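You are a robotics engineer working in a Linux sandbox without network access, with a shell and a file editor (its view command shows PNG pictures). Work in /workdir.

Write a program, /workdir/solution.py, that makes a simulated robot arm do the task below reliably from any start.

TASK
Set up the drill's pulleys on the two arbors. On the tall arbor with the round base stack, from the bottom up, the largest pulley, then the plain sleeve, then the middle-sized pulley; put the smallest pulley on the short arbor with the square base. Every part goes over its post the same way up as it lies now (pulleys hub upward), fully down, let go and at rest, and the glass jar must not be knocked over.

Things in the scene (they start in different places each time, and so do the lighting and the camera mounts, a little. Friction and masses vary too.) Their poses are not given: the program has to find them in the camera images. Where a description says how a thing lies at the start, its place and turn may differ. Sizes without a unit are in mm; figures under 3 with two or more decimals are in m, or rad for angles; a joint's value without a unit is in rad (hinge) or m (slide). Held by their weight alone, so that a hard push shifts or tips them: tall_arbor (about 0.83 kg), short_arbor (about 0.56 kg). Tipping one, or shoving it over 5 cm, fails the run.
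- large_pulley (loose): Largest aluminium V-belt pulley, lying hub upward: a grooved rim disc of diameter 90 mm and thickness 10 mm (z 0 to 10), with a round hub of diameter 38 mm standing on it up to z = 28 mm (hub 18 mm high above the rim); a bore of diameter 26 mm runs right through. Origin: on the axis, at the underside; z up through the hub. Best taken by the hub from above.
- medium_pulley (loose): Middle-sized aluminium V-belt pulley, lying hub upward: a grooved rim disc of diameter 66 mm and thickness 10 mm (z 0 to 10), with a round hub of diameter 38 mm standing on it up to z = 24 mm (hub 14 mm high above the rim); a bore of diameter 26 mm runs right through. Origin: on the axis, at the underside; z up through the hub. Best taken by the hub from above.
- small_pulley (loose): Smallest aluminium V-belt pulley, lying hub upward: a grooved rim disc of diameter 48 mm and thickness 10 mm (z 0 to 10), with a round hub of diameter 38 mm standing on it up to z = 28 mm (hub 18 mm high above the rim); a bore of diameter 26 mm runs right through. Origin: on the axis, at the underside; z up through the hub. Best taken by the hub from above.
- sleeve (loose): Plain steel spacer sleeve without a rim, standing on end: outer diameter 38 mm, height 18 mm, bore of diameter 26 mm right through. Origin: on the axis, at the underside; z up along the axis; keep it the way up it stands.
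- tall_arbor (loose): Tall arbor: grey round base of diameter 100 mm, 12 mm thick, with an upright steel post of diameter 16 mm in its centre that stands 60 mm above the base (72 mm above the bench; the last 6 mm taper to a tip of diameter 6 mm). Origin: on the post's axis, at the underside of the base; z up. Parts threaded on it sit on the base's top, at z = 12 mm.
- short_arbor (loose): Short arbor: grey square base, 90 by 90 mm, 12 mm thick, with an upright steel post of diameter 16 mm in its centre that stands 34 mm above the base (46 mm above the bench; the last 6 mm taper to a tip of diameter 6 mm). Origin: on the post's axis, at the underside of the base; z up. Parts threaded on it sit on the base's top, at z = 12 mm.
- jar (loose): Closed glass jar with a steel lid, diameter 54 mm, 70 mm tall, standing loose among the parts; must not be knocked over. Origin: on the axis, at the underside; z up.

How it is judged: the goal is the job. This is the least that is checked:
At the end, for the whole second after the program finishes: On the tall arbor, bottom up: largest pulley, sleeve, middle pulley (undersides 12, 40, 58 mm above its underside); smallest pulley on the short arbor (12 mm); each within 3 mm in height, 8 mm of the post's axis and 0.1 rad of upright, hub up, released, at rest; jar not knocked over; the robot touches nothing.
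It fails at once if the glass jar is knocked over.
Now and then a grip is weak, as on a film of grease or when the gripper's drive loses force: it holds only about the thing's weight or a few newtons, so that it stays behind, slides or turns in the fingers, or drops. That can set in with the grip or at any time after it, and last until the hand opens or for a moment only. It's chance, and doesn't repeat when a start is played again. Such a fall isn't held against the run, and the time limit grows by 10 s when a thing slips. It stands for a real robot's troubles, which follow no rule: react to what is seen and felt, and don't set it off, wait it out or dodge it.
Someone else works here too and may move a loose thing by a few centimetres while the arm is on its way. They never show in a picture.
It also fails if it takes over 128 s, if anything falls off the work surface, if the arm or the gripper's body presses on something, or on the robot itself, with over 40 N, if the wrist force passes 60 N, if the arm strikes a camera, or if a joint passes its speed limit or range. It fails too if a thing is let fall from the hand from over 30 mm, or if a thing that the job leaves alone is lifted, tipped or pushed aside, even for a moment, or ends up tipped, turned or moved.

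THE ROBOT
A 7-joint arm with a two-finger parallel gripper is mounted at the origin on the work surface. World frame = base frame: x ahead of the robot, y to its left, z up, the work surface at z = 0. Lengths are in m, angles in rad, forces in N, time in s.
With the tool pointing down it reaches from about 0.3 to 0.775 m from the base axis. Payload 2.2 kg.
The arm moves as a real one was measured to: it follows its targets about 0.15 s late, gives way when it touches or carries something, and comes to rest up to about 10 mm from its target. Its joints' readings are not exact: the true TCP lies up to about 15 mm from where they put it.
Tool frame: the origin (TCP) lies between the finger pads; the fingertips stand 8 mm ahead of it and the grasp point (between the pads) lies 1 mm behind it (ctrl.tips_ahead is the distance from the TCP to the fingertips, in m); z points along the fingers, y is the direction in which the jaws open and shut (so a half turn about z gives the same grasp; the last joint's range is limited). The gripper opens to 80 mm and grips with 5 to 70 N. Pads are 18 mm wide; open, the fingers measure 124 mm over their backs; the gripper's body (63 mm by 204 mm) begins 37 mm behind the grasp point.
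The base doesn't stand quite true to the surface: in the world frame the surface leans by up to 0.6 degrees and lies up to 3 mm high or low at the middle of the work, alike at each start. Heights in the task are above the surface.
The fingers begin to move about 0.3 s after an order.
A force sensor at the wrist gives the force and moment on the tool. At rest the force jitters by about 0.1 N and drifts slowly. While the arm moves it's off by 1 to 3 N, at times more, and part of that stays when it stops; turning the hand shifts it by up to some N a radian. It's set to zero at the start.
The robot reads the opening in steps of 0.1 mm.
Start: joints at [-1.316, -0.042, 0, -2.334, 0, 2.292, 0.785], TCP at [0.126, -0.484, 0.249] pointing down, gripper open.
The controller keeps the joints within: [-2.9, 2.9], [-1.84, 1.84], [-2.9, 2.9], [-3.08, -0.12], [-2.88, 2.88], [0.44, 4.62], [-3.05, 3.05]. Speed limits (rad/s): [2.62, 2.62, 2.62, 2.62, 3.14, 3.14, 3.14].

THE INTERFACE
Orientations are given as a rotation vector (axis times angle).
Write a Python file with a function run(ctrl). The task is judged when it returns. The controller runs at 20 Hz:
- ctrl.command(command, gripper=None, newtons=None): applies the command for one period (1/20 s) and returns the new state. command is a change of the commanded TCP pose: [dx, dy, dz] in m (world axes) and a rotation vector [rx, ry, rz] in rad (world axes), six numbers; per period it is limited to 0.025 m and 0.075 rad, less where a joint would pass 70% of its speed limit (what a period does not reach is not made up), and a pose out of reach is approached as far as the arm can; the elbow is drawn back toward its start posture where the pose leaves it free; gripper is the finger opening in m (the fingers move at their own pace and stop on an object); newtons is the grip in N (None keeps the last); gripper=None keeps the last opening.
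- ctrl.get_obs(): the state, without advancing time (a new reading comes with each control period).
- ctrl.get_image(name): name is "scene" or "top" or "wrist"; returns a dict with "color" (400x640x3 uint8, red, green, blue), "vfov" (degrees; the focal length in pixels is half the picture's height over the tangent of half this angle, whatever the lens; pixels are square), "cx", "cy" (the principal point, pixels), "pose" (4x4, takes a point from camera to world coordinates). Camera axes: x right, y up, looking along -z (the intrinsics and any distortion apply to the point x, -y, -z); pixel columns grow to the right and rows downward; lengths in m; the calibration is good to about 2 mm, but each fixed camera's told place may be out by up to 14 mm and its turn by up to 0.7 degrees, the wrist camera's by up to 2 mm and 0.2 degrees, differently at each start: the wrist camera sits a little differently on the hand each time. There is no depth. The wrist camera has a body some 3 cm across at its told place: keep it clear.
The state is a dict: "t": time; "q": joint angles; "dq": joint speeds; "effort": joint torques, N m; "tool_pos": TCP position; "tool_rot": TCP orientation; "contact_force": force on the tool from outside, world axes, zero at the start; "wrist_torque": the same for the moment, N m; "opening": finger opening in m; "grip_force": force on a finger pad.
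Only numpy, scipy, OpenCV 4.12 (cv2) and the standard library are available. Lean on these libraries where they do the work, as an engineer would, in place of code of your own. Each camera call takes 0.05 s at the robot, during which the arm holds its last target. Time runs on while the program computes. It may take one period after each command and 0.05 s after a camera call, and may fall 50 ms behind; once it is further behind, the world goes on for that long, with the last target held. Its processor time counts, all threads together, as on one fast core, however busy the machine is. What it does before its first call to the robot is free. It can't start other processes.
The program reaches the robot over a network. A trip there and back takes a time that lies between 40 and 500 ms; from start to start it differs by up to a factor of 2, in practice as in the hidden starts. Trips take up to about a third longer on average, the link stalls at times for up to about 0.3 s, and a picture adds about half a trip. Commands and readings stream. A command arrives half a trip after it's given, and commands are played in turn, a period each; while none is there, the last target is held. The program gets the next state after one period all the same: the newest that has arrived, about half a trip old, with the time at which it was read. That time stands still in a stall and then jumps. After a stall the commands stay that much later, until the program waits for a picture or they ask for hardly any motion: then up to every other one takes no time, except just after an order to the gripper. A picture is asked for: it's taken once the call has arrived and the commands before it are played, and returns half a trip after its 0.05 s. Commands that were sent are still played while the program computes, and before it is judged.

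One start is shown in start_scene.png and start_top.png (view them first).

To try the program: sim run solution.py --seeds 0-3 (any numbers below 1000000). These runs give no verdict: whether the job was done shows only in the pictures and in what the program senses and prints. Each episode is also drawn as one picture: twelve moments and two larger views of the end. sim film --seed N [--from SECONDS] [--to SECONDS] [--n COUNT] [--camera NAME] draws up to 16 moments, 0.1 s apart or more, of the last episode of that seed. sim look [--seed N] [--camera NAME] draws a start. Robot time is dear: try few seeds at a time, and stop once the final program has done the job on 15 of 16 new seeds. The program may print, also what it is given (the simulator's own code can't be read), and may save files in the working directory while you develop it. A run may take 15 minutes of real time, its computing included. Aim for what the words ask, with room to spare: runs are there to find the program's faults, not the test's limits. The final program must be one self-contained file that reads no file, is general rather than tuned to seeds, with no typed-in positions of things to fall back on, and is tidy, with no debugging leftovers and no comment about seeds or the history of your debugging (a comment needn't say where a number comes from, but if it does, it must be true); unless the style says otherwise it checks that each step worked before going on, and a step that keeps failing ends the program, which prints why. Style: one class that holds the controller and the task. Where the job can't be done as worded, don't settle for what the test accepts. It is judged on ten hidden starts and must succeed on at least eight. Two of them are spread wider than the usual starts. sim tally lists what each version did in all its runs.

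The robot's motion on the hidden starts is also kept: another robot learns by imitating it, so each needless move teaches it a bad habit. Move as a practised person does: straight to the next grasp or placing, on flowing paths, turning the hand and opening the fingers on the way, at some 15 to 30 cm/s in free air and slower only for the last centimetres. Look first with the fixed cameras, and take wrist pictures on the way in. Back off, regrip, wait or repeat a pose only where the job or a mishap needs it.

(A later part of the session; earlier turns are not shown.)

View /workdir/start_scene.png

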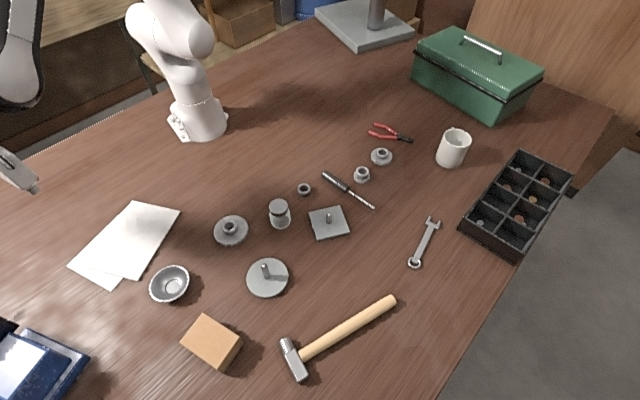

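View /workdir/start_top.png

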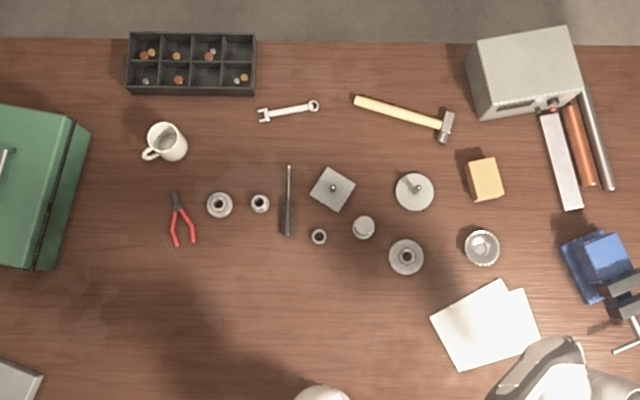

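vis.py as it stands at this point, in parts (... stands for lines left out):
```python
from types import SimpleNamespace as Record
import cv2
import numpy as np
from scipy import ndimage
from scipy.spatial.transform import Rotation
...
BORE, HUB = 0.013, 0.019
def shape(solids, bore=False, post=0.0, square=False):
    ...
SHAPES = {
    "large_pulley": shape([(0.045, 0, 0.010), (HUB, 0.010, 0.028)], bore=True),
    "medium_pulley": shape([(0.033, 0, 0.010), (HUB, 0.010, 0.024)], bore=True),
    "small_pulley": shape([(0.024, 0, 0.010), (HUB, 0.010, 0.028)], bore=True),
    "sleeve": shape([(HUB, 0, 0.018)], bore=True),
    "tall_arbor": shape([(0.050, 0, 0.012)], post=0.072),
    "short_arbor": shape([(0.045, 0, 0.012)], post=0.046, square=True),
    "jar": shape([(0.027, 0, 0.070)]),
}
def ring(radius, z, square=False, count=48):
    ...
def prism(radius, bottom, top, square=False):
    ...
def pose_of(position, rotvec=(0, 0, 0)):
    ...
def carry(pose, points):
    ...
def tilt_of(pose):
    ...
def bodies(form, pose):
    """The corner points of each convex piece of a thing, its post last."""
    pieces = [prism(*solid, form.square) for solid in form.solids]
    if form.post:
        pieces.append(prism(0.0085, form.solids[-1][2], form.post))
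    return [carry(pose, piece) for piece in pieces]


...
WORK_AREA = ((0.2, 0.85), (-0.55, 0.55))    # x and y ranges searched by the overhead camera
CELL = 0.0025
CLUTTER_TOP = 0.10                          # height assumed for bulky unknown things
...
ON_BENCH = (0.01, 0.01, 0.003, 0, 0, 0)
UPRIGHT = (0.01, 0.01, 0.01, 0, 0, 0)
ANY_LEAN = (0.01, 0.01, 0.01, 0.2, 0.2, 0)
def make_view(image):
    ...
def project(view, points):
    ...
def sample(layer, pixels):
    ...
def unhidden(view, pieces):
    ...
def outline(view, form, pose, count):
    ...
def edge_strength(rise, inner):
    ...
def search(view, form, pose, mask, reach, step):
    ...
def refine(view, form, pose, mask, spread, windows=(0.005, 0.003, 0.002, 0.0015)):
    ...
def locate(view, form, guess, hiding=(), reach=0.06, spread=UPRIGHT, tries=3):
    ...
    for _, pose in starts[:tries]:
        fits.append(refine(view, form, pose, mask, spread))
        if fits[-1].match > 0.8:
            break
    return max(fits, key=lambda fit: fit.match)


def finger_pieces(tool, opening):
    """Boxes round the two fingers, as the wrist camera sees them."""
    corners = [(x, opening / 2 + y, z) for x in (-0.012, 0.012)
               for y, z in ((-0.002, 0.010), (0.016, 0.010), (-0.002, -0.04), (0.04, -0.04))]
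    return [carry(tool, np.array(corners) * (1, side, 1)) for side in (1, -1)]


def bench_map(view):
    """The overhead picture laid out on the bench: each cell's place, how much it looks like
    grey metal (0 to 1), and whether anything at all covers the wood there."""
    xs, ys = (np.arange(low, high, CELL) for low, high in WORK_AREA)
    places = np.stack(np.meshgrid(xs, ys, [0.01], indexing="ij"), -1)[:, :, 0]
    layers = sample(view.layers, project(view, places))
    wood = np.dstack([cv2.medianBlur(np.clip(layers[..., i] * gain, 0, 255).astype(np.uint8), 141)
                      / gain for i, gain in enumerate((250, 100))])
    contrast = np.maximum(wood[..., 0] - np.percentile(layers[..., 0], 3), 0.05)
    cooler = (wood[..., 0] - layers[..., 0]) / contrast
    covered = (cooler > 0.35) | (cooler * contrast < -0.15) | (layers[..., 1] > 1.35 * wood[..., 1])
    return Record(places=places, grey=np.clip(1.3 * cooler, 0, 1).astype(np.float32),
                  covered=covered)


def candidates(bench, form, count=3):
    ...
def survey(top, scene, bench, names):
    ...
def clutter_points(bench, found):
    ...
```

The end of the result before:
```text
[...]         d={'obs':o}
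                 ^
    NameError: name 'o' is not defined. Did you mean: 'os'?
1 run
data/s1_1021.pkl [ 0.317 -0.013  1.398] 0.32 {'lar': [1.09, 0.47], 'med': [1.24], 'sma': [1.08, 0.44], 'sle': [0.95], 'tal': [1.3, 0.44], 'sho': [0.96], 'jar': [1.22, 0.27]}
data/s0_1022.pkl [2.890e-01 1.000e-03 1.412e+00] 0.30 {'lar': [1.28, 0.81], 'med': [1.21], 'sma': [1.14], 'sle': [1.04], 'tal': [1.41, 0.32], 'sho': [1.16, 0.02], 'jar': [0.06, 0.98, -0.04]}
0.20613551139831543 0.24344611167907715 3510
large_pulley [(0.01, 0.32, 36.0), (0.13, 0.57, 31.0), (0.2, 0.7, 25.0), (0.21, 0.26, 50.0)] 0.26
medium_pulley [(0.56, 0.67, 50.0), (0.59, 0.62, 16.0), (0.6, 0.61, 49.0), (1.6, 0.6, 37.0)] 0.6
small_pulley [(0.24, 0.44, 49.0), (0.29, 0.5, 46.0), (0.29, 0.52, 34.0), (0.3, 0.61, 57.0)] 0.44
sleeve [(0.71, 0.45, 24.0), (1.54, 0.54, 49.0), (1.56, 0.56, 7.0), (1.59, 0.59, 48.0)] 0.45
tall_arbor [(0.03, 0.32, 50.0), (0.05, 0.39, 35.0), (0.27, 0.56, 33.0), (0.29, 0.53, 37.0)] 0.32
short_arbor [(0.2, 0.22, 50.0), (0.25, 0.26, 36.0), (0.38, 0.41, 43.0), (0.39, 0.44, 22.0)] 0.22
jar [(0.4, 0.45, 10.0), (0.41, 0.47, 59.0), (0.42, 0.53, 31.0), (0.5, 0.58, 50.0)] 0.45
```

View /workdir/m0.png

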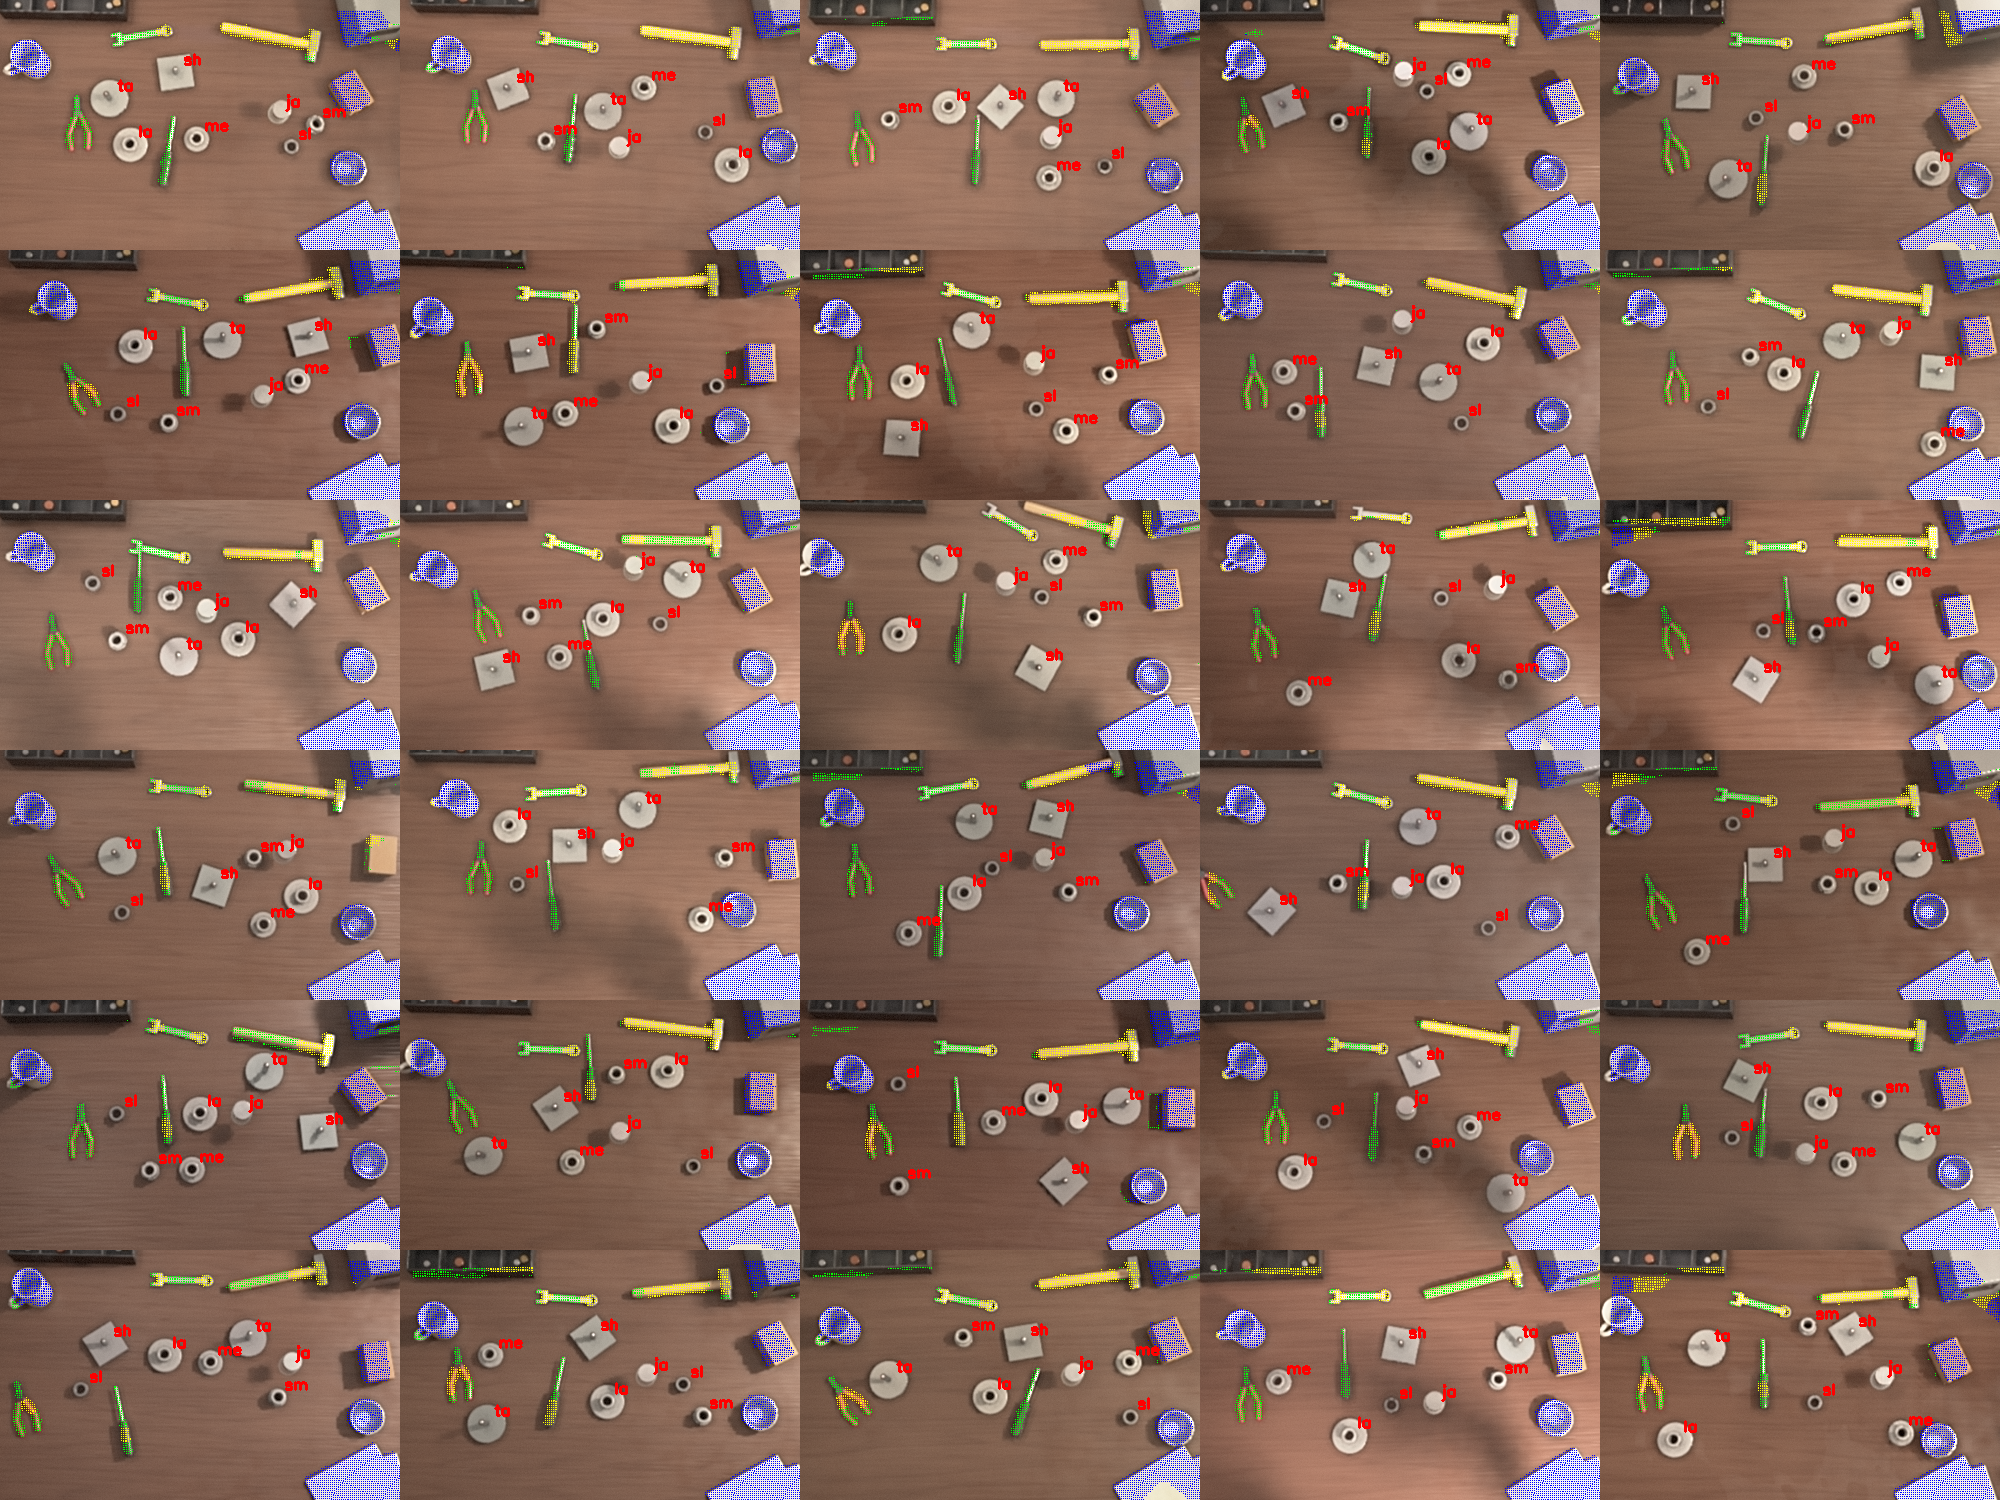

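```bash
cd /workdir; python3 - <<'E'
s=open('vis.py').read()
s=s.replace("""    covered = (cooler > 0.35) | (cooler * contrast < -0.15) | (layers[..., 1] > 1.35 * wood[..., 1])
""","""    warmer, lighter = layers[..., 0] - wood[..., 0], layers[..., 1] / wood[..., 1]
    covered = ((cooler > 0.35) | (warmer > 0.15) | (lighter > 1.35)
               | ((warmer > 0.06) & (lighter > 1.1)))
""")
open('vis.py','w').write(s)
E
cat > task.py <<'E'


# ---------------------------------------------------------------- the hand
# A hand state is (x, y, z, lean about x, lean about y, yaw); with no lean it points down.
PERIOD = 0.05
OPEN = 0.058                # finger opening for going round a hub
GRIP_NEWTONS = 40
PALM = 0.038                # from the TCP back to the gripper's body
YAW_RANGE = 1.75            # the hand's turn either way from the arm's own bearing
CRUISE, TURN_RATE = 0.28, 1.1
HEADROOM = 0.022            # kept between whatever flies and whatever stands


def tool_pose(state):
    pose = pose_of(state[:3], (state[3], state[4], 0))
    pose[:3, :3] = pose[:3, :3] @ Rotation.from_euler("xz", (np.pi, state[5])).as_matrix()
    return pose


def lean_between(start, end):
    """The x and y parts of the rotation vector that takes one direction to another."""
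    axis = np.cross(start, end)
    sine = np.linalg.norm(axis)
    return axis[:2] * np.arctan2(sine, np.dot(start, end)) / max(sine, 1e-9)


def hand_state(pose, near_yaw):
    lean = lean_between((0, 0, -1), pose[:3, 2])
    ahead = Rotation.from_rotvec((*-lean, 0)).apply(pose[:3, 0])
    turn = (np.arctan2(ahead[1], ahead[0]) - near_yaw + np.pi) % (2 * np.pi) - np.pi
    return np.r_[pose[:3, 3], lean, near_yaw + turn]


def ease(fraction, ramp):
    """Progress from 0 to 1 at a steady pace, with smooth ramps of the given share at each end."""
    fine = np.linspace(0, 1, 101)
    pace = np.sin(np.pi / 2 * np.minimum(np.minimum(fine, 1 - fine) / ramp, 1)) ** 1.5
    progress = np.r_[0, np.cumsum(pace[1:] + pace[:-1])]
    return np.interp(fraction, fine, progress / progress[-1])


# ---------------------------------------------------------------- the task
STACKS = {"tall_arbor": ("large_pulley", "sleeve", "medium_pulley"),
          "short_arbor": ("small_pulley",)}
# Fingertip height above each part's underside. The large pulley is held high on its hub so
# that the tall post stays clear of the gripper's body.
TIP_HEIGHT = {"large_pulley": 0.018, "medium_pulley": 0.0138, "small_pulley": 0.015,
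              "sleeve": 0.006}
ATTEMPTS = 5
GOOD_MATCH = 0.6


class PulleyTask:
    """Holds the controller, what is known of the scene, and the steps of the job."""

    def __init__(self, ctrl):
        self.ctrl = ctrl
        self.obs = ctrl.get_obs()
        self.target = hand_state(self.tool(), 0.0)  # where the hand is meant to be
        self.trim = np.zeros(6)                     # added to make up for friction and sag
        self.sent = deque([self.target.copy()] * 6, maxlen=6)
        self.mount = None                           # the wrist camera in the tool frame
        self.surveyed = {}                          # poses from the fixed cameras
        self.sighted = {}                           # latest poses from the wrist camera
        self.offsets = {}                           # first sighting less survey, by thing
        self.clutter = np.empty((0, 3))
        self.stacked = {arbor: [] for arbor in STACKS}
        self.held = None                            # the part in the fingers
        self.in_hand = None                         # its pose in the tool frame

    # ---- the job
    def run(self):
        try:
            self.look_over_bench()
            for part, arbor in self.working_order():
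                self.fit_part(part, arbor)
            print("All four parts are seated.")
        except (RuntimeError, self.ctrl.MotionError) as reason:
            print(f"Stopped: {reason}")
        self.rise_clear()

    def look_over_bench(self):
        for _ in range(3):
            top, scene = self.picture("top"), self.picture("scene")
            bench = bench_map(top)
            self.surveyed = survey(top, scene, bench, SHAPES)
            missing = [name for name in SHAPES if name not in self.surveyed]
            if not missing:
                self.clutter = clutter_points(bench, self.surveyed)
                self.mount = self.camera_mount()
                return
        raise RuntimeError(f"the fixed cameras do not show {', '.join(missing)}")

    def camera_mount(self):
        """Measured while the arm is still at rest, so picture and reading agree."""
        camera = self.picture("wrist").pose
        return np.linalg.inv(self.tool()) @ camera

    def working_order(self):
        """The tall stack in order, with the small pulley fitted in where the route is shortest."""
        tall, short = ([(part, arbor) for part in parts] for arbor, parts in STACKS.items())

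        def length(order):
            stops = [self.target[:2]] + [self.pose(name)[:2, 3] for job in order for name in job]
            return np.linalg.norm(np.diff(stops, axis=0), axis=1).sum()

        return min((tall[:i] + short + tall[i:] for i in range(len(tall) + 1)), key=length)

    def fit_part(self, part, arbor):
        for _ in range(ATTEMPTS):
            self.find_part(part, arbor)
            if self.is_seated(part, arbor) or (self.pick(part) and self.place(part, arbor)):
                self.stacked[arbor].append(part)
                return
        raise RuntimeError(f"{part} is not on {arbor} after {ATTEMPTS} attempts")

    def find_part(self, part, arbor):
        """Fly to just above the part and see exactly how it lies."""
        for height, reach in ((0.085, 0.07), (0.17, 0.13)):
            above = self.grasp_state(part)
            above[2] += height
            above[3:5] = 0
            self.fly(above, gripper=OPEN)
            if self.sight_part(part, arbor, reach):
                return
            print(f"{part} is not where it was expected.")
        self.search_bench(part)
        self.fly(self.grasp_state(part) + (0, 0, 0.12, 0, 0, 0), gripper=OPEN)
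        if not self.sight_part(part, arbor, 0.07):
            raise RuntimeError(f"{part} cannot be found lying the right way up")

    def pick(self, part):
        """Lower the open fingers round the hub and close them."""
        goal = self.grasp_state(part)
        if np.linalg.norm(goal[:2] - self.target[:2]) > 0.02 or abs(goal[5] - self.target[5]) > 0.3:
            self.fly(goal + (0, 0, 0.05, 0, 0, 0), headroom=0.012)
            self.sight_part(part, None, 0.03)
            goal = self.grasp_state(part)
        mouth = goal[2] + SHAPES[part].top - TIP_HEIGHT[part] + 0.004
        if not self.lower(goal, mouth, tolerance=0.004):
            print(f"The fingers met something on the way down to {part}.")
            return False
        if not self.close_fingers():
            print(f"The fingers closed to {self.obs['opening'] * 1000:.0f} mm, not on {part}.")
            self.open_fingers()
            return False
        self.held = part
        self.in_hand = np.linalg.inv(self.tool()) @ self.pose(part)
        self.in_hand[1, 3] = 0.0
        return True

    def place(self, part, arbor):
        """Carry the held part to its post, thread it on, let go and see that it is seated."""
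        for attempt in range(3):
            if not self.find_post(arbor):
                break
            goal = self.seat_state(arbor)
            mouth = goal[2] + SHAPES[arbor].post - self.stack_height(arbor) + 0.003
            if self.lower(goal, mouth, tolerance=0.0025, seating=True):
                self.open_fingers()
                return self.confirm_seated(part, arbor)
            if not self.held:
                break
            print(f"{part} did not go down the post.")
        else:
            raise RuntimeError(f"{part} will not go over the post of {arbor}")
        print(f"{part} slipped out of the fingers.")
        return False

    def find_post(self, arbor):
        """Bring the held part above the post and see both. False if the part is lost."""
        # Standing back a little keeps the held part from hiding the arbor's base.
        back, lift = max(0.0, SHAPES[self.held].radius - 0.03), 0.03
        for _ in range(4):
            above = self.seat_state(arbor)
            above[:2] -= back * np.array([np.cos(above[5]), np.sin(above[5])])
            above[2] += SHAPES[arbor].post - self.stack_height(arbor) + lift
            self.fly(above)
            if not self.held:
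                return False
            expected = self.pose(arbor)[:2, 3]
            if not self.sight_arbor(arbor):
                print(f"{arbor} is not where it was expected.")
                back, lift = back + 0.04, lift + 0.04
            elif np.linalg.norm(self.pose(arbor)[:2, 3] - expected) < 0.02:
                return True
            else:
                back, lift = min(back, 0.015), 0.015
        raise RuntimeError(f"{arbor} cannot be found")

    def search_bench(self, part):
        """Take the arm out of the overhead camera's way and look for a lost part."""
        bearing = np.copysign(1.2, self.target[1])
        self.fly(np.array([0.4 * np.cos(bearing), 0.4 * np.sin(bearing), 0.25, 0, 0, bearing]))
        self.wait(0.3)
        top, scene = self.picture("top"), self.picture("scene")
        loose = [name for name in SHAPES if name not in sum(self.stacked.values(), [])]
        found = survey(top, scene, bench_map(top), loose)
        if part not in found:
            raise RuntimeError(f"{part} is lost")
        self.sighted[part] = pose_of(self.survey_offset()) @ found[part]

    # ---- what is known of the scene
    def survey_offset(self):
        """What to add to the fixed cameras' places to get the arm's."""
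        offsets = list(self.offsets.values())
        return np.median(offsets + [np.zeros(3)] * (len(offsets) in (0, 2)), axis=0)

    def pose(self, name):
        if name in self.sighted:
            return self.sighted[name]
        return pose_of(self.survey_offset()) @ self.surveyed[name]

    def note(self, name, pose):
        self.offsets.setdefault(name, pose[:3, 3] - self.surveyed[name][:3, 3])
        self.sighted[name] = pose

    def form(self, name):
        """A thing's shape; for an arbor, with the parts that are on it so far."""
        form = SHAPES[name]
        solids = list(form.solids)
        for part in self.stacked.get(name, ()):
            level = solids[-1][2]
            solids += [(r, level + low, level + high) for r, low, high in SHAPES[part].solids]
        return shape(solids, form.bore, form.post, form.square)

    def stack_height(self, arbor):
        return self.form(arbor).solids[-1][2]

    def seat(self, arbor):
        return self.pose(arbor)[:3, 3] + (0, 0, self.stack_height(arbor))

    def is_seated(self, part, arbor):
        miss = self.pose(part)[:3, 3] - self.seat(arbor)
        return (np.linalg.norm(miss[:2]) < 0.007 and abs(miss[2]) < 0.005
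                and tilt_of(self.pose(part)) < 0.1)

    def standing(self):
        """The things that stand on the bench by themselves."""
        gone = sum(self.stacked.values(), [self.held])
        return [name for name in SHAPES if name not in gone]

    def obstacles(self, ignore=None):
        """Rows of (x, y, top, weight); clutter weighs less, as its height is only a bound."""
        rows = [np.c_[self.clutter + self.survey_offset(), np.full(len(self.clutter), 0.3)]]
        for name in self.standing():
            if name != ignore:
                points = np.vstack(bodies(self.form(name), self.pose(name)))[::2]
                rows.append(np.c_[points, np.ones(len(points))])
        return np.vstack(rows)

    # ---- seeing
    def picture(self, camera):
        image = self.ctrl.get_image(camera)
        self.obs = self.ctrl.get_obs()
        self.sent.extend([self.sent[-1]] * 3)
        return make_view(image)

    def wrist_view(self):
        """A wrist picture with the fingers masked out, and the tool's pose as it was taken."""
        view = self.picture("wrist")
        tool = view.pose @ np.linalg.inv(self.mount)
        view.clear = unhidden(view, finger_pieces(tool, self.obs["opening"]))
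        return view, tool

    def sight_part(self, part, arbor, reach):
        view, _ = self.wrist_view()
        form, guess = SHAPES[part], self.pose(part)
        fit = locate(view, form, guess, reach=reach, spread=ANY_LEAN)
        if fit.match < 0.75 and arbor:
            fit = max([fit] + [locate(view, form, other, reach=span, spread=ANY_LEAN, tries=2)
                               for other, span in self.fallen_guesses(part, arbor, reach)],
                      key=lambda option: option.match)
        if fit.match < GOOD_MATCH or fit.seen < 0.4:
            return False
        if tilt_of(fit.pose) < 0.06:
            fit.pose[:3, :3] = np.eye(3)
        self.note(part, fit.pose)
        self.sight_neighbours(view, part)
        return True

    def fallen_guesses(self, part, arbor, reach):
        """Poses in which a dropped part may lie, each with how far to search round it."""
        place = np.r_[self.pose(part)[:2, 3], self.survey_offset()[2]]
        yield pose_of(place), reach
        if np.linalg.norm(place[:2] - self.seat(arbor)[:2]) < 0.1:
            yield pose_of(self.seat(arbor)), 0.012
            yield pose_of(self.pose(arbor)[:3, 3] + (0, 0, 0.012)), 0.06
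        rise = SHAPES[part].radius * np.sin(0.3)
        for angle in np.arange(6) * np.pi / 3:
            yield pose_of(place + (0, 0, rise), (0.3 * np.cos(angle), 0.3 * np.sin(angle), 0)), reach

    def sight_arbor(self, arbor):
        """See how the held part sits in the fingers, and the arbor past it."""
        view, tool = self.wrist_view()
        form = SHAPES[self.held]
        fit = locate_held(view, form, tool @ self.in_hand)
        if fit.match > GOOD_MATCH:
            self.in_hand = np.linalg.inv(tool) @ fit.pose
        wider = shape([(r + 0.0015, low, high) for r, low, high in form.solids])
        view.clear = unhidden(view, bodies(wider, tool @ self.in_hand))
        fit = locate(view, self.form(arbor), self.pose(arbor), spread=(0.01, 0.01, 0.004, 0, 0, 0))
        if fit.match < GOOD_MATCH or fit.seen < 0.22:
            return False
        self.note(arbor, fit.pose)
        self.sight_neighbours(view, arbor)
        return True

    def sight_neighbours(self, view, centre):
        """Bring up to date the tall things near enough to be in the hand's way."""
        for name in ("jar", *STACKS):
            pose = self.pose(name)
            if name != centre and np.linalg.norm(pose[:2, 3] - self.pose(centre)[:2, 3]) < 0.18:
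                fit = locate(view, self.form(name), pose, reach=0.045, tries=1,
                             spread=(0.01, 0.01, 0.003, 0, 0, 0))
                if fit.match > 0.75 and fit.seen > 0.4:
                    self.note(name, fit.pose)

    def confirm_seated(self, part, arbor):
        view, _ = self.wrist_view()
        post = bodies(SHAPES[arbor], self.pose(arbor))[-1]
        view.clear = unhidden(view, [post])
        fit = locate_held(view, SHAPES[part], self.pose(part))
        if fit.match > GOOD_MATCH:
            self.sighted[part] = fit.pose
        return fit.match > GOOD_MATCH and self.is_seated(part, arbor)

    # ---- planning
    def hand_boxes(self):
        """The moving pieces in the tool frame: centre x, y, half sizes x, y, and lowest z."""
        camera = self.mount[:3, 3]
        boxes = [(0, 0, 0.011, OPEN / 2 + 0.020, self.ctrl.tips_ahead),
                 (0, 0, 0.032, 0.102, -PALM),
                 (camera[0], camera[1], 0.02, 0.02, camera[2] + 0.02)]
        if self.held:
            radius = SHAPES[self.held].radius
            boxes.append((0, 0, radius, radius, self.in_hand[2, 3]))
        return np.array(boxes)

    def gaps(self, state, points, boxes):
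        """The sideways gap from each of the hand's boxes to each point."""
        c, s = np.cos(state[5]), np.sin(state[5])
        local = (points[:, :2] - state[:2]) @ np.array([[c, s], [s, -c]])
        beyond = np.abs(local - boxes[:, None, :2]) - boxes[:, None, 2:4]
        return np.linalg.norm(np.maximum(beyond, 0), axis=2) + np.minimum(beyond.max(axis=2), 0)

    def best_yaw(self, position, subject, axis=(0, 0, 1)):
        """The yaw with room to spare round the hand that needs the least turning. A leaning
        part is taken with the jaws level."""
        points = self.obstacles(ignore=subject)
        points = points[np.linalg.norm(points[:, :2] - position[:2], axis=1) < 0.15]
        boxes = self.hand_boxes()[:3]
        in_way = points[:, 2] > position[2] - boxes[:, 4:] - 0.008
        bearing = np.arctan2(position[1], position[0])

        def cost(yaw):
            gaps = self.gaps(np.r_[position, 0, 0, yaw], points, boxes)
            crowding = in_way * points[:, 3] * np.maximum(1 - gaps / 0.03, 0) ** 2
            roll = axis[0] * np.sin(yaw) - axis[1] * np.cos(yaw)
            return (12 * crowding.max(axis=1, initial=0).sum() + 100 * roll ** 2
                    + 0.25 * abs(yaw - self.target[5]) + 0.15 * (yaw - bearing) ** 2)

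        yaws = self.target[5] + np.arange(-70, 71) * 0.075
        return min(yaws[np.abs(yaws - bearing) < YAW_RANGE], key=cost)

    def grasp_state(self, part):
        pose = self.pose(part)
        position = carry(pose, np.array([0, 0, TIP_HEIGHT[part] + self.ctrl.tips_ahead]))
        axis = pose[:3, 2]
        return np.r_[position, lean_between((0, 0, 1), axis), self.best_yaw(position, part, axis)]

    def seat_state(self, arbor):
        """The hand's state with the held part level and fully down on the arbor."""
        seat = self.seat(arbor)
        state = np.r_[0, 0, 0, 0, 0, self.best_yaw(seat + (0, 0, self.in_hand[2, 3]), arbor)]
        part = tool_pose(state) @ self.in_hand
        if tilt_of(part) > 0.08:
            state[3:5] = np.clip(lean_between(part[:3, 2], (0, 0, 1)), -0.35, 0.35)
        state[:3] = seat - (tool_pose(state) @ self.in_hand)[:3, 3]
        return state

    def safe_heights(self, states, headroom):
        """For each hand state, the lowest height at which it clears what stands beneath."""
        points, boxes = self.obstacles(), self.hand_boxes()
        heights = []
        for state in states:
            near = points[np.abs(points[:, :2] - state[:2]).max(axis=1) < 0.14]
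            under = self.gaps(state, near, boxes) < 0.02
            heights.append(np.max(under * (near[:, 2] + boxes[:, 4:]), initial=0) + headroom)
        return np.maximum(heights, boxes[:, 4].max() + self.survey_offset()[2] + headroom)

    def flight_path(self, goal, headroom):
        """One arc to the goal: the climb, the crossing and the sinking overlap as far as
        the things beneath allow."""
        start = self.target
        shares = np.linspace(0, 1, 25)
        floors = self.safe_heights(start + shares[:, None] * (goal - start), headroom)
        end = max(goal[2], floors[-1])
        summit = max(end + 0.1 * min(np.linalg.norm((goal - start)[:2]), 0.15), floors.max(), start[2])
        span, turn = np.linalg.norm((goal - start)[:2]), np.abs(goal - start)[3:].max()
        steady = max(span / CRUISE, turn / TURN_RATE)
        cross = max(steady + 0.45, 0.6)
        climb = 0.25 + 2.0 * np.sqrt(summit - start[2])
        sink = max(0.5, cross if summit == start[2] else 0.6 * cross, (summit - end) / 0.12)
        best = None
        for delay, late in sorted(product(np.arange(0, 1.3, 0.05), np.arange(0, 1.6, 0.1)), key=sum):
            total = max(delay + cross + late, climb)
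            times = np.arange(1, np.ceil(total / PERIOD) + 1) * PERIOD
            share = ease((times - delay) / cross, min(0.5, 0.5 / cross))
            path = start + share[:, None] * (goal - start)
            path[:, 2] = (start[2] + (summit - start[2]) * ease(times / climb, 0.5)
                          - (summit - end) * ease(1 + (times - total) / sink, 0.5))
            under_way = share * (span + 0.1 * turn) > 0.002
            best = path
            if np.all(path[under_way, 2] > np.interp(share[under_way], shares, floors) - 0.004):
                break
        return best

    # ---- moving
    def tool(self):
        return pose_of(self.obs["tool_pos"], self.obs["tool_rot"])

    def measured(self):
        return hand_state(self.tool(), self.target[5])

    def step(self, target, learn=0.0, **fingers):
        """Command one period. With learn, the trim moves toward the gap between the arm
        and the commands it should have reached by now. False if no new reading came."""
        command = target + self.trim
        turn = tool_pose(command)[:3, :3] @ tool_pose(self.sent[-1])[:3, :3].T
        move = np.r_[(command - self.sent[-1])[:3], Rotation.from_matrix(turn).as_rotvec()]
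        before, self.obs = self.obs["t"], self.ctrl.command(move, **fingers)
        self.target = target.copy()
        self.sent.append(command)
        fresh = self.obs["t"] > before
        if fresh:
            due = np.mean(list(self.sent)[:4], axis=0)
            calm = 1 / (1 + ((self.sent[-1] - self.sent[0]) / 0.012) ** 2)
            self.trim += 0.22 * learn * calm * (due - self.measured() - self.trim)
            self.trim = np.clip(self.trim, -0.03, 0.03)
        self.watch_grip()
        return fresh

    def watch_grip(self):
        """Keep track of the held part, and notice when the fingers close on nothing."""
        if not self.held:
            return
        if self.obs["opening"] > 2 * HUB - 0.006:
            self.sighted[self.held] = self.tool() @ self.in_hand
        else:
            x, y = self.pose(self.held)[:2, 3]
            self.sighted[self.held] = pose_of((x, y, self.survey_offset()[2]))
            self.held = None

    def wait(self, seconds, **fingers):
        for _ in range(round(seconds / PERIOD)):
            self.step(self.target, **fingers)

    def fly(self, goal, headroom=HEADROOM, **fingers):
        """Move through free air; brake if the held part is lost on the way."""
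        carrying = self.held
        for state in self.flight_path(goal, headroom):
            pace = state - self.target
            self.step(state, **fingers)
            if carrying and not self.held:
                for share in (0.8, 0.6, 0.4, 0.2):
                    self.step(self.target + share * pace)
                return

    def rise_clear(self):
        if self.mount is not None:
            start = self.target.copy()
            rise = max(self.safe_heights([start], HEADROOM + 0.01)[0] - start[2], 0)
            for share in ease(np.linspace(0, 1, 15)[1:], 0.5):
                self.step(start + (0, 0, share * rise, 0, 0, 0))

    def lower(self, goal, mouth, tolerance, seating=False):
        """Sink to the goal, passing the height of the mouth only once lined up with it.
        A part being seated is lowered until it is felt to rest. False if something else is
        touched first, the part is lost or the goal is not reached."""
        speed = np.zeros(6)
        limit = np.array([0.12, 0.12, 0.16, 0.6, 0.6, 1.0])
        bottom = goal[2] - (0.008 if seating else 0.0)
        forces = deque([self.obs["contact_force"][2]], maxlen=12)
        lined_up, waited = False, 0
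        for _ in range(160):
            error = goal - self.measured()
            aside = np.linalg.norm(error[:2]) + 0.03 * np.linalg.norm(error[3:])
            lined_up |= aside < tolerance + 0.001 and self.target[2] < mouth + 0.008
            planned = goal - self.target
            floor = bottom if lined_up else mouth + 2 * np.linalg.norm(planned[:2])
            wanted = np.clip(6 * planned, -limit, limit)
            wanted[2] = -min(limit[2], max(0.07, 3.5 * (self.target[2] - mouth)),
                             0.025 + 3 * max(self.target[2] - goal[2] - 0.004, 0),
                             max(self.target[2] - floor, 0) / (2 * PERIOD))
            speed = np.clip(wanted, speed - limit / 4, speed + limit / (1, 1, 1, 1, 1, 1) / 4)
            speed[2] = max(speed[2], wanted[2])
            learn = np.array([1, 1, 0.0 if seating and lined_up else 1, 0.5, 0.5, 0.5])
            while not self.step(self.target + speed * PERIOD, learn):
                speed *= 0.5
            if seating and not self.held:
                return False
            push = self.obs["contact_force"][2] - np.median(forces)
            short = -(goal - self.measured())[2]
            if push < 2:
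                forces.append(self.obs["contact_force"][2])
            if short < 0.004 and push > 3.5:
                self.target[2] = max(self.target[2], self.measured()[2] - 0.002)
                return True
            if push > 7:
                self.target[2] = self.measured()[2] + 0.002
                return False
            waited += self.target[2] < bottom + 0.001
            if waited > 8 if seating else (waited and short < 0.0015):
                return True
        return False

    def close_fingers(self):
        """True if the fingers have stopped on something of a hub's width."""
        for _ in range(40):
            before = self.obs["opening"]
            fresh = self.step(self.target, gripper=0.0, newtons=GRIP_NEWTONS)
            opening = self.obs["opening"]
            if fresh and opening < OPEN - 0.004 and abs(opening - before) < 0.0003:
                break
        return abs(opening - 2 * HUB) < 0.003

    def open_fingers(self):
        self.held = None
        for _ in range(40):
            self.step(self.target, gripper=OPEN)
            if self.obs["opening"] > 2 * HUB + 0.006:
                return
        raise RuntimeError("the fingers do not open")


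def run(ctrl):
    PulleyTask(ctrl).run()
E
python3 - <<'E'
s=open('/workdir/vis.py').read()
s="from collections import deque\nfrom itertools import product\n"+s
s=s.replace('''def finger_pieces''','''def locate_held(view, form, guess):
    """Fit a part that lies between the fingers."""
    return refine(view, form, guess, view.clear, np.array((0.003, 0.003, 0.003, 0.05, 0.05, 0)),
                  (0.004, 0.003, 0.002, 0.001))


def finger_pieces''')
s=s.replace("prism(*solid, form.square) for solid in form.solids]","prism(*solid, form.square and i == 0) for i, solid in enumerate(form.solids)]")
open('/workdir/vis.py','w').write(s)
E
cat > dbg.py <<'E'


# ---- development wrapper
import pickle, os, time
def run(ctrl):
    rec=dict(log=[],pics=[],ev=[])
    class C:
        tips_ahead=ctrl.tips_ahead; MotionError=ctrl.MotionError
        def get_obs(s): return ctrl.get_obs()
        def command(s,m,**k):
            o=ctrl.command(m,**k); rec['log'].append(dict(o,target=T.target.copy(),trim=T.trim.copy(),sent=T.sent[-1].copy(),k=k,ph=ph[-1])); return o
        def get_image(s,n):
            im=ctrl.get_image(n); rec['pics'].append(dict(im,name=n,obs=ctrl.get_obs(),ph=ph[-1],fits=[],held=T.held,in_hand=T.in_hand,mount=T.mount,stacked={k:list(v) for k,v in T.stacked.items()})); return im
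    T=PulleyTask(C()); ph=['']
    def wrap(n):
        f=getattr(T,n)
        def g(*a,**k):
            ph.append(n); r=f(*a,**k); ph.pop()
            rec['ev'].append((T.obs['t'],n,[x for x in a if isinstance(x,str)],r,T.measured(),a[0] if a and isinstance(a[0],np.ndarray) else None,T.obs['contact_force'],T.obs['opening'])); return r
        setattr(T,n,g)
    for n in 'fly lower close_fingers open_fingers sight_part sight_arbor confirm_seated search_bench'.split(): wrap(n)
    G=globals()
    def wf(n):
        f=G[n]
        def g(v,form,guess,*a,**k):
            r=f(v,form,guess,*a,**k); rec['pics'][-1]['fits'].append((n,form,guess.copy(),Record(**{**vars(r),'pose':r.pose.copy()}))); return r
        G[n]=g
    wf('locate'); wf('locate_held')
    try: T.run()
    finally:
        rec['options']=[(a,b,c.pose[:3,3]) for a,b,c in survey.options]; rec['clutter']=T.clutter; rec['surveyed']=T.surveyed
        fn='data/r_%d.pkl'%os.getpid(); pickle.dump(rec,open(fn,'wb')); print(fn)
E
cat > mk.sh <<'E'
cat vis.py task.py dbg.py > dev.py
E
cat > show.py <<'E'
import sys,pickle,cv2,numpy as np
np.set_printoptions(precision=1,suppress=True,linewidth=200)
r=pickle.load(open('data/r_%s.pkl'%sys.argv[1],'rb'))
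print([(n[:3],round(float(a),2)) for a,n,_ in r['options']])
L=[]
for t,n,a,res,m,g,F,op in r['ev']:
    L.append((t,'%.2f %s %s %s at %s yaw %.2f err %s F %s op %.1f'%(t,n,a,res,m[:3]*1e3,m[5],'' if g is None else (m-g)[:3]*1e3,F,op*1e3)))
O=[]
for p in r['pics']:
    if p['name']!='wrist' or not p['fits']:continue
    I=p['color'][...,::-1].copy()
    for n,form,g,f in p['fits']:
        L.append((p['obs']['t']-1e-4,'      %s r=%.0f m=%.2f s=%.2f pos %s d %s tilt %s'%(n,form.solids[0][0]*1e3,f.match,f.seen,f.pose[:3,3]*1e3,(f.pose-g)[:3,3]*1e3,np.degrees(f.pose[:2,2]))))
        for u,a,s in zip(*f.dbg[:3]):
            if s: cv2.circle(I,tuple(np.round(u).astype(int)),1,(0,255,0) if a else (0,0,255),-1)
    cv2.putText(I,'%.1f %s'%(p['obs']['t'],p['ph']),(5,20),0,.7,(255,255,255),2);O.append(I)
for t,l in sorted(L,key=lambda x:x[0]):print(l)
O+=[O[0]*0]*(-len(O)%3)
cv2.imwrite('m.png',np.vstack([np.hstack(O[i:i+3]) for i in range(0,len(O),3)]))
E
sh mk.sh; sim run dev.py --seeds 50
```

```text
seed 50: ran (18.74 s, 1.38 s of it while the program computed)
  peaks (forces smoothed over 0.04 s; joint_speed as a share of its limit): {'wrist_N': 4.14, 'joint_speed': 0.34}
  printed:
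    small_pulley is not where it was expected.
    small_pulley is not where it was expected.
    Stopped: small_pulley is lost
    data/r_7601.pkl
seed 50 drawn, picture: /workdir/pics/film_7_50.png
1 run
```

```bash
cd /workdir; python3 show.py 7601
```

View /workdir/m.png

```text
[('lar', 1.1), ('lar', 0.59), ('med', 1.2), ('sma', 0.37), ('sle', 1.21), ('tal', 0.25), ('tal', 0.31), ('tal', 1.07), ('sho', 1.27), ('jar', 1.08)]
2.94 fly [] None at [ 436.5 -143.   112.9] yaw -1.16 err [-10.3   1.1   4.9] F [0.2 0.3 0.1] op 58.0
      locate r=24 m=0.97 s=1.00 pos [ 462.4 -138.7    2.1] d [15.6  5.4  2.1] tilt [-0.6  1.8]
      locate r=27 m=0.00 s=0.03 pos [ 599.  -174.     2.1] d [39. 39.  0.] tilt [0. 0.]
3.08 sight_part ['small_pulley', 'short_arbor'] True at [ 442.3 -139.2  110.3] yaw -1.16 err  F [0.2 0.8 0. ] op 58.0
4.38 lower [] True at [ 463.2 -138.8   26.1] yaw -1.09 err [ 0.8 -0.2  1. ] F [ 0.4 -0.1  0.3] op 58.0
5.08 close_fingers [] True at [ 463.7 -140.1   23.7] yaw -1.08 err  F [-0.7 -0.1  1.9] op 37.6
7.38 fly [] None at [531.8 275.1 101.8] yaw -0.36 err [ -5.1 -41.9   1. ] F [ 0.2 -0.6 -2.3] op 37.6
      locate_held r=24 m=0.34 s=0.45 pos [528.8 311.5  76.7] d [-3.5 -1.2 -2.6] tilt [-2.  -0.1]
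      locate r=45 m=0.99 s=0.72 pos [540.1 321.6   9.1] d [5.2 4.  5.9] tilt [0. 0.]
7.65 sight_arbor ['short_arbor'] True at [535.3 317.2  99. ] yaw -0.29 err  F [-0.3  0.8 -0.5] op 37.6
9.30 lower [] True at [542.4 321.2  41.3] yaw -0.27 err [ 0.3  0.2 -1.3] F [-0.6 -1.1  4.3] op 37.6
9.80 open_fingers [] None at [543.6 322.1  40.5] yaw -0.27 err  F [ 0.2 -0.4  0. ] op 47.7
      locate_held r=24 m=0.18 s=0.63 pos [535.8 325.2  15.2] d [-4.3  3.7 -4.6] tilt [ 1.1 -3.8]
9.94 confirm_seated ['small_pulley', 'short_arbor'] False at [543.5 322.   40. ] yaw -0.27 err  F [ 0.3 -0.8  0. ] op 57.2
12.14 fly [] None at [548.1 328.5 125.7] yaw 1.22 err [ 7.6  6.9 -2.1] F [ 1.3 -0.8 -0.5] op 58.0
      locate r=24 m=0.21 s=1.00 pos [555.1 351.7  15.7] d [15.  30.2 -4.1] tilt [ 1.3 -8.7]
      locate r=24 m=0.18 s=1.00 pos [558.5 339.2  -7. ] d [18.4 17.7 -9.2] tilt [-6.8 -2.8]
      locate r=24 m=0.39 s=1.00 pos [542.8 317.5  15.5] d [ 2.8 -4.1 -5.6] tilt [-1.   4.4]
      locate r=24 m=0.18 s=1.00 pos [555.5 351.5  19.3] d [15.4 29.9 -1.7] tilt [-0.3 -5.5]
      locate r=24 m=0.22 s=1.00 pos [554.6 352.4  10.5] d [14.5 30.9  1.2] tilt [  1.7 -18.9]
      locate r=24 m=0.39 s=1.00 pos [541.4 318.4  15. ] d [ 1.3 -3.1  5.8] tilt [1.6 2.2]
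      locate r=24 m=0.21 s=1.00 pos [529.9 298.4  10.6] d [-10.3 -23.2   1.4] tilt [15.  1.]
      locate r=24 m=0.38 s=1.00 pos [543.2 317.1  15.4] d [ 3.1 -4.5  6.2] tilt [-2.   5.2]
      locate r=24 m=0.40 s=1.00 pos [543.3 317.   15.3] d [ 3.1 -4.5  6.1] tilt [-2.1  5.2]
      locate r=24 m=0.23 s=1.00 pos [555.5 351.3  17. ] d [15.3 29.7  7.7] tilt [-3.5 -3.5]
12.28 sight_part ['small_pulley', 'short_arbor'] False at [548.1 328.5 125.7] yaw 1.27 err  F [ 0.8 -0.5 -0.5] op 58.0
13.34 fly [] None at [551.6 328.4 203.3] yaw 1.31 err [11.1  6.9 -9.5] F [0.5 0.5 0.9] op 58.0
      locate r=24 m=0.41 s=0.45 pos [578.4 233.2  23.8] d [ 38.2 -88.3   4. ] tilt [ 16.6 -16.3]
      locate r=24 m=0.33 s=0.35 pos [610.  211.7   2.9] d [  69.9 -109.9    0.8] tilt [2.6 5.5]
      locate r=24 m=0.35 s=1.00 pos [548.4 317.6  19.9] d [ 8.3 -4.  -1.2] tilt [-7.9  3.7]
      locate r=24 m=0.23 s=1.00 pos [556.4 350.2  15.2] d [16.4 28.6 -5.8] tilt [-0.1 -8.5]
      locate r=24 m=0.57 s=0.40 pos [606.4 231.5  11.6] d [ 66.3 -90.    2.4] tilt [-21.9 -27.6]
      locate r=24 m=0.43 s=0.34 pos [607.  216.4  10. ] d [  66.8 -105.2    0.8] tilt [19.5 -0.4]
      locate r=24 m=0.36 s=0.34 pos [569.3 203.6  11.2] d [  29.2 -117.9    2. ] tilt [8.9 9.8]
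      locate r=24 m=0.31 s=0.43 pos [571.2 206.7  10.4] d [  31.1 -114.8    1.1] tilt [-7.5 11.2]
      locate r=24 m=0.34 s=0.36 pos [609.4 220.   12.4] d [  69.2 -101.5    3.1] tilt [-21.2   0.4]
      locate r=24 m=0.60 s=0.39 pos [605.9 230.7  12.7] d [ 65.8 -90.8   3.5] tilt [-22.8 -23.6]
13.47 sight_part ['small_pulley', 'short_arbor'] False at [550.  327.5 210.7] yaw 1.31 err  F [ 0.6 -0.2  0.8] op 58.0
15.82 fly [] None at [158.8 378.4 246. ] yaw 1.24 err [13.8  5.6 -4. ] F [-0.9 -0.4 -0.7] op 58.0
```

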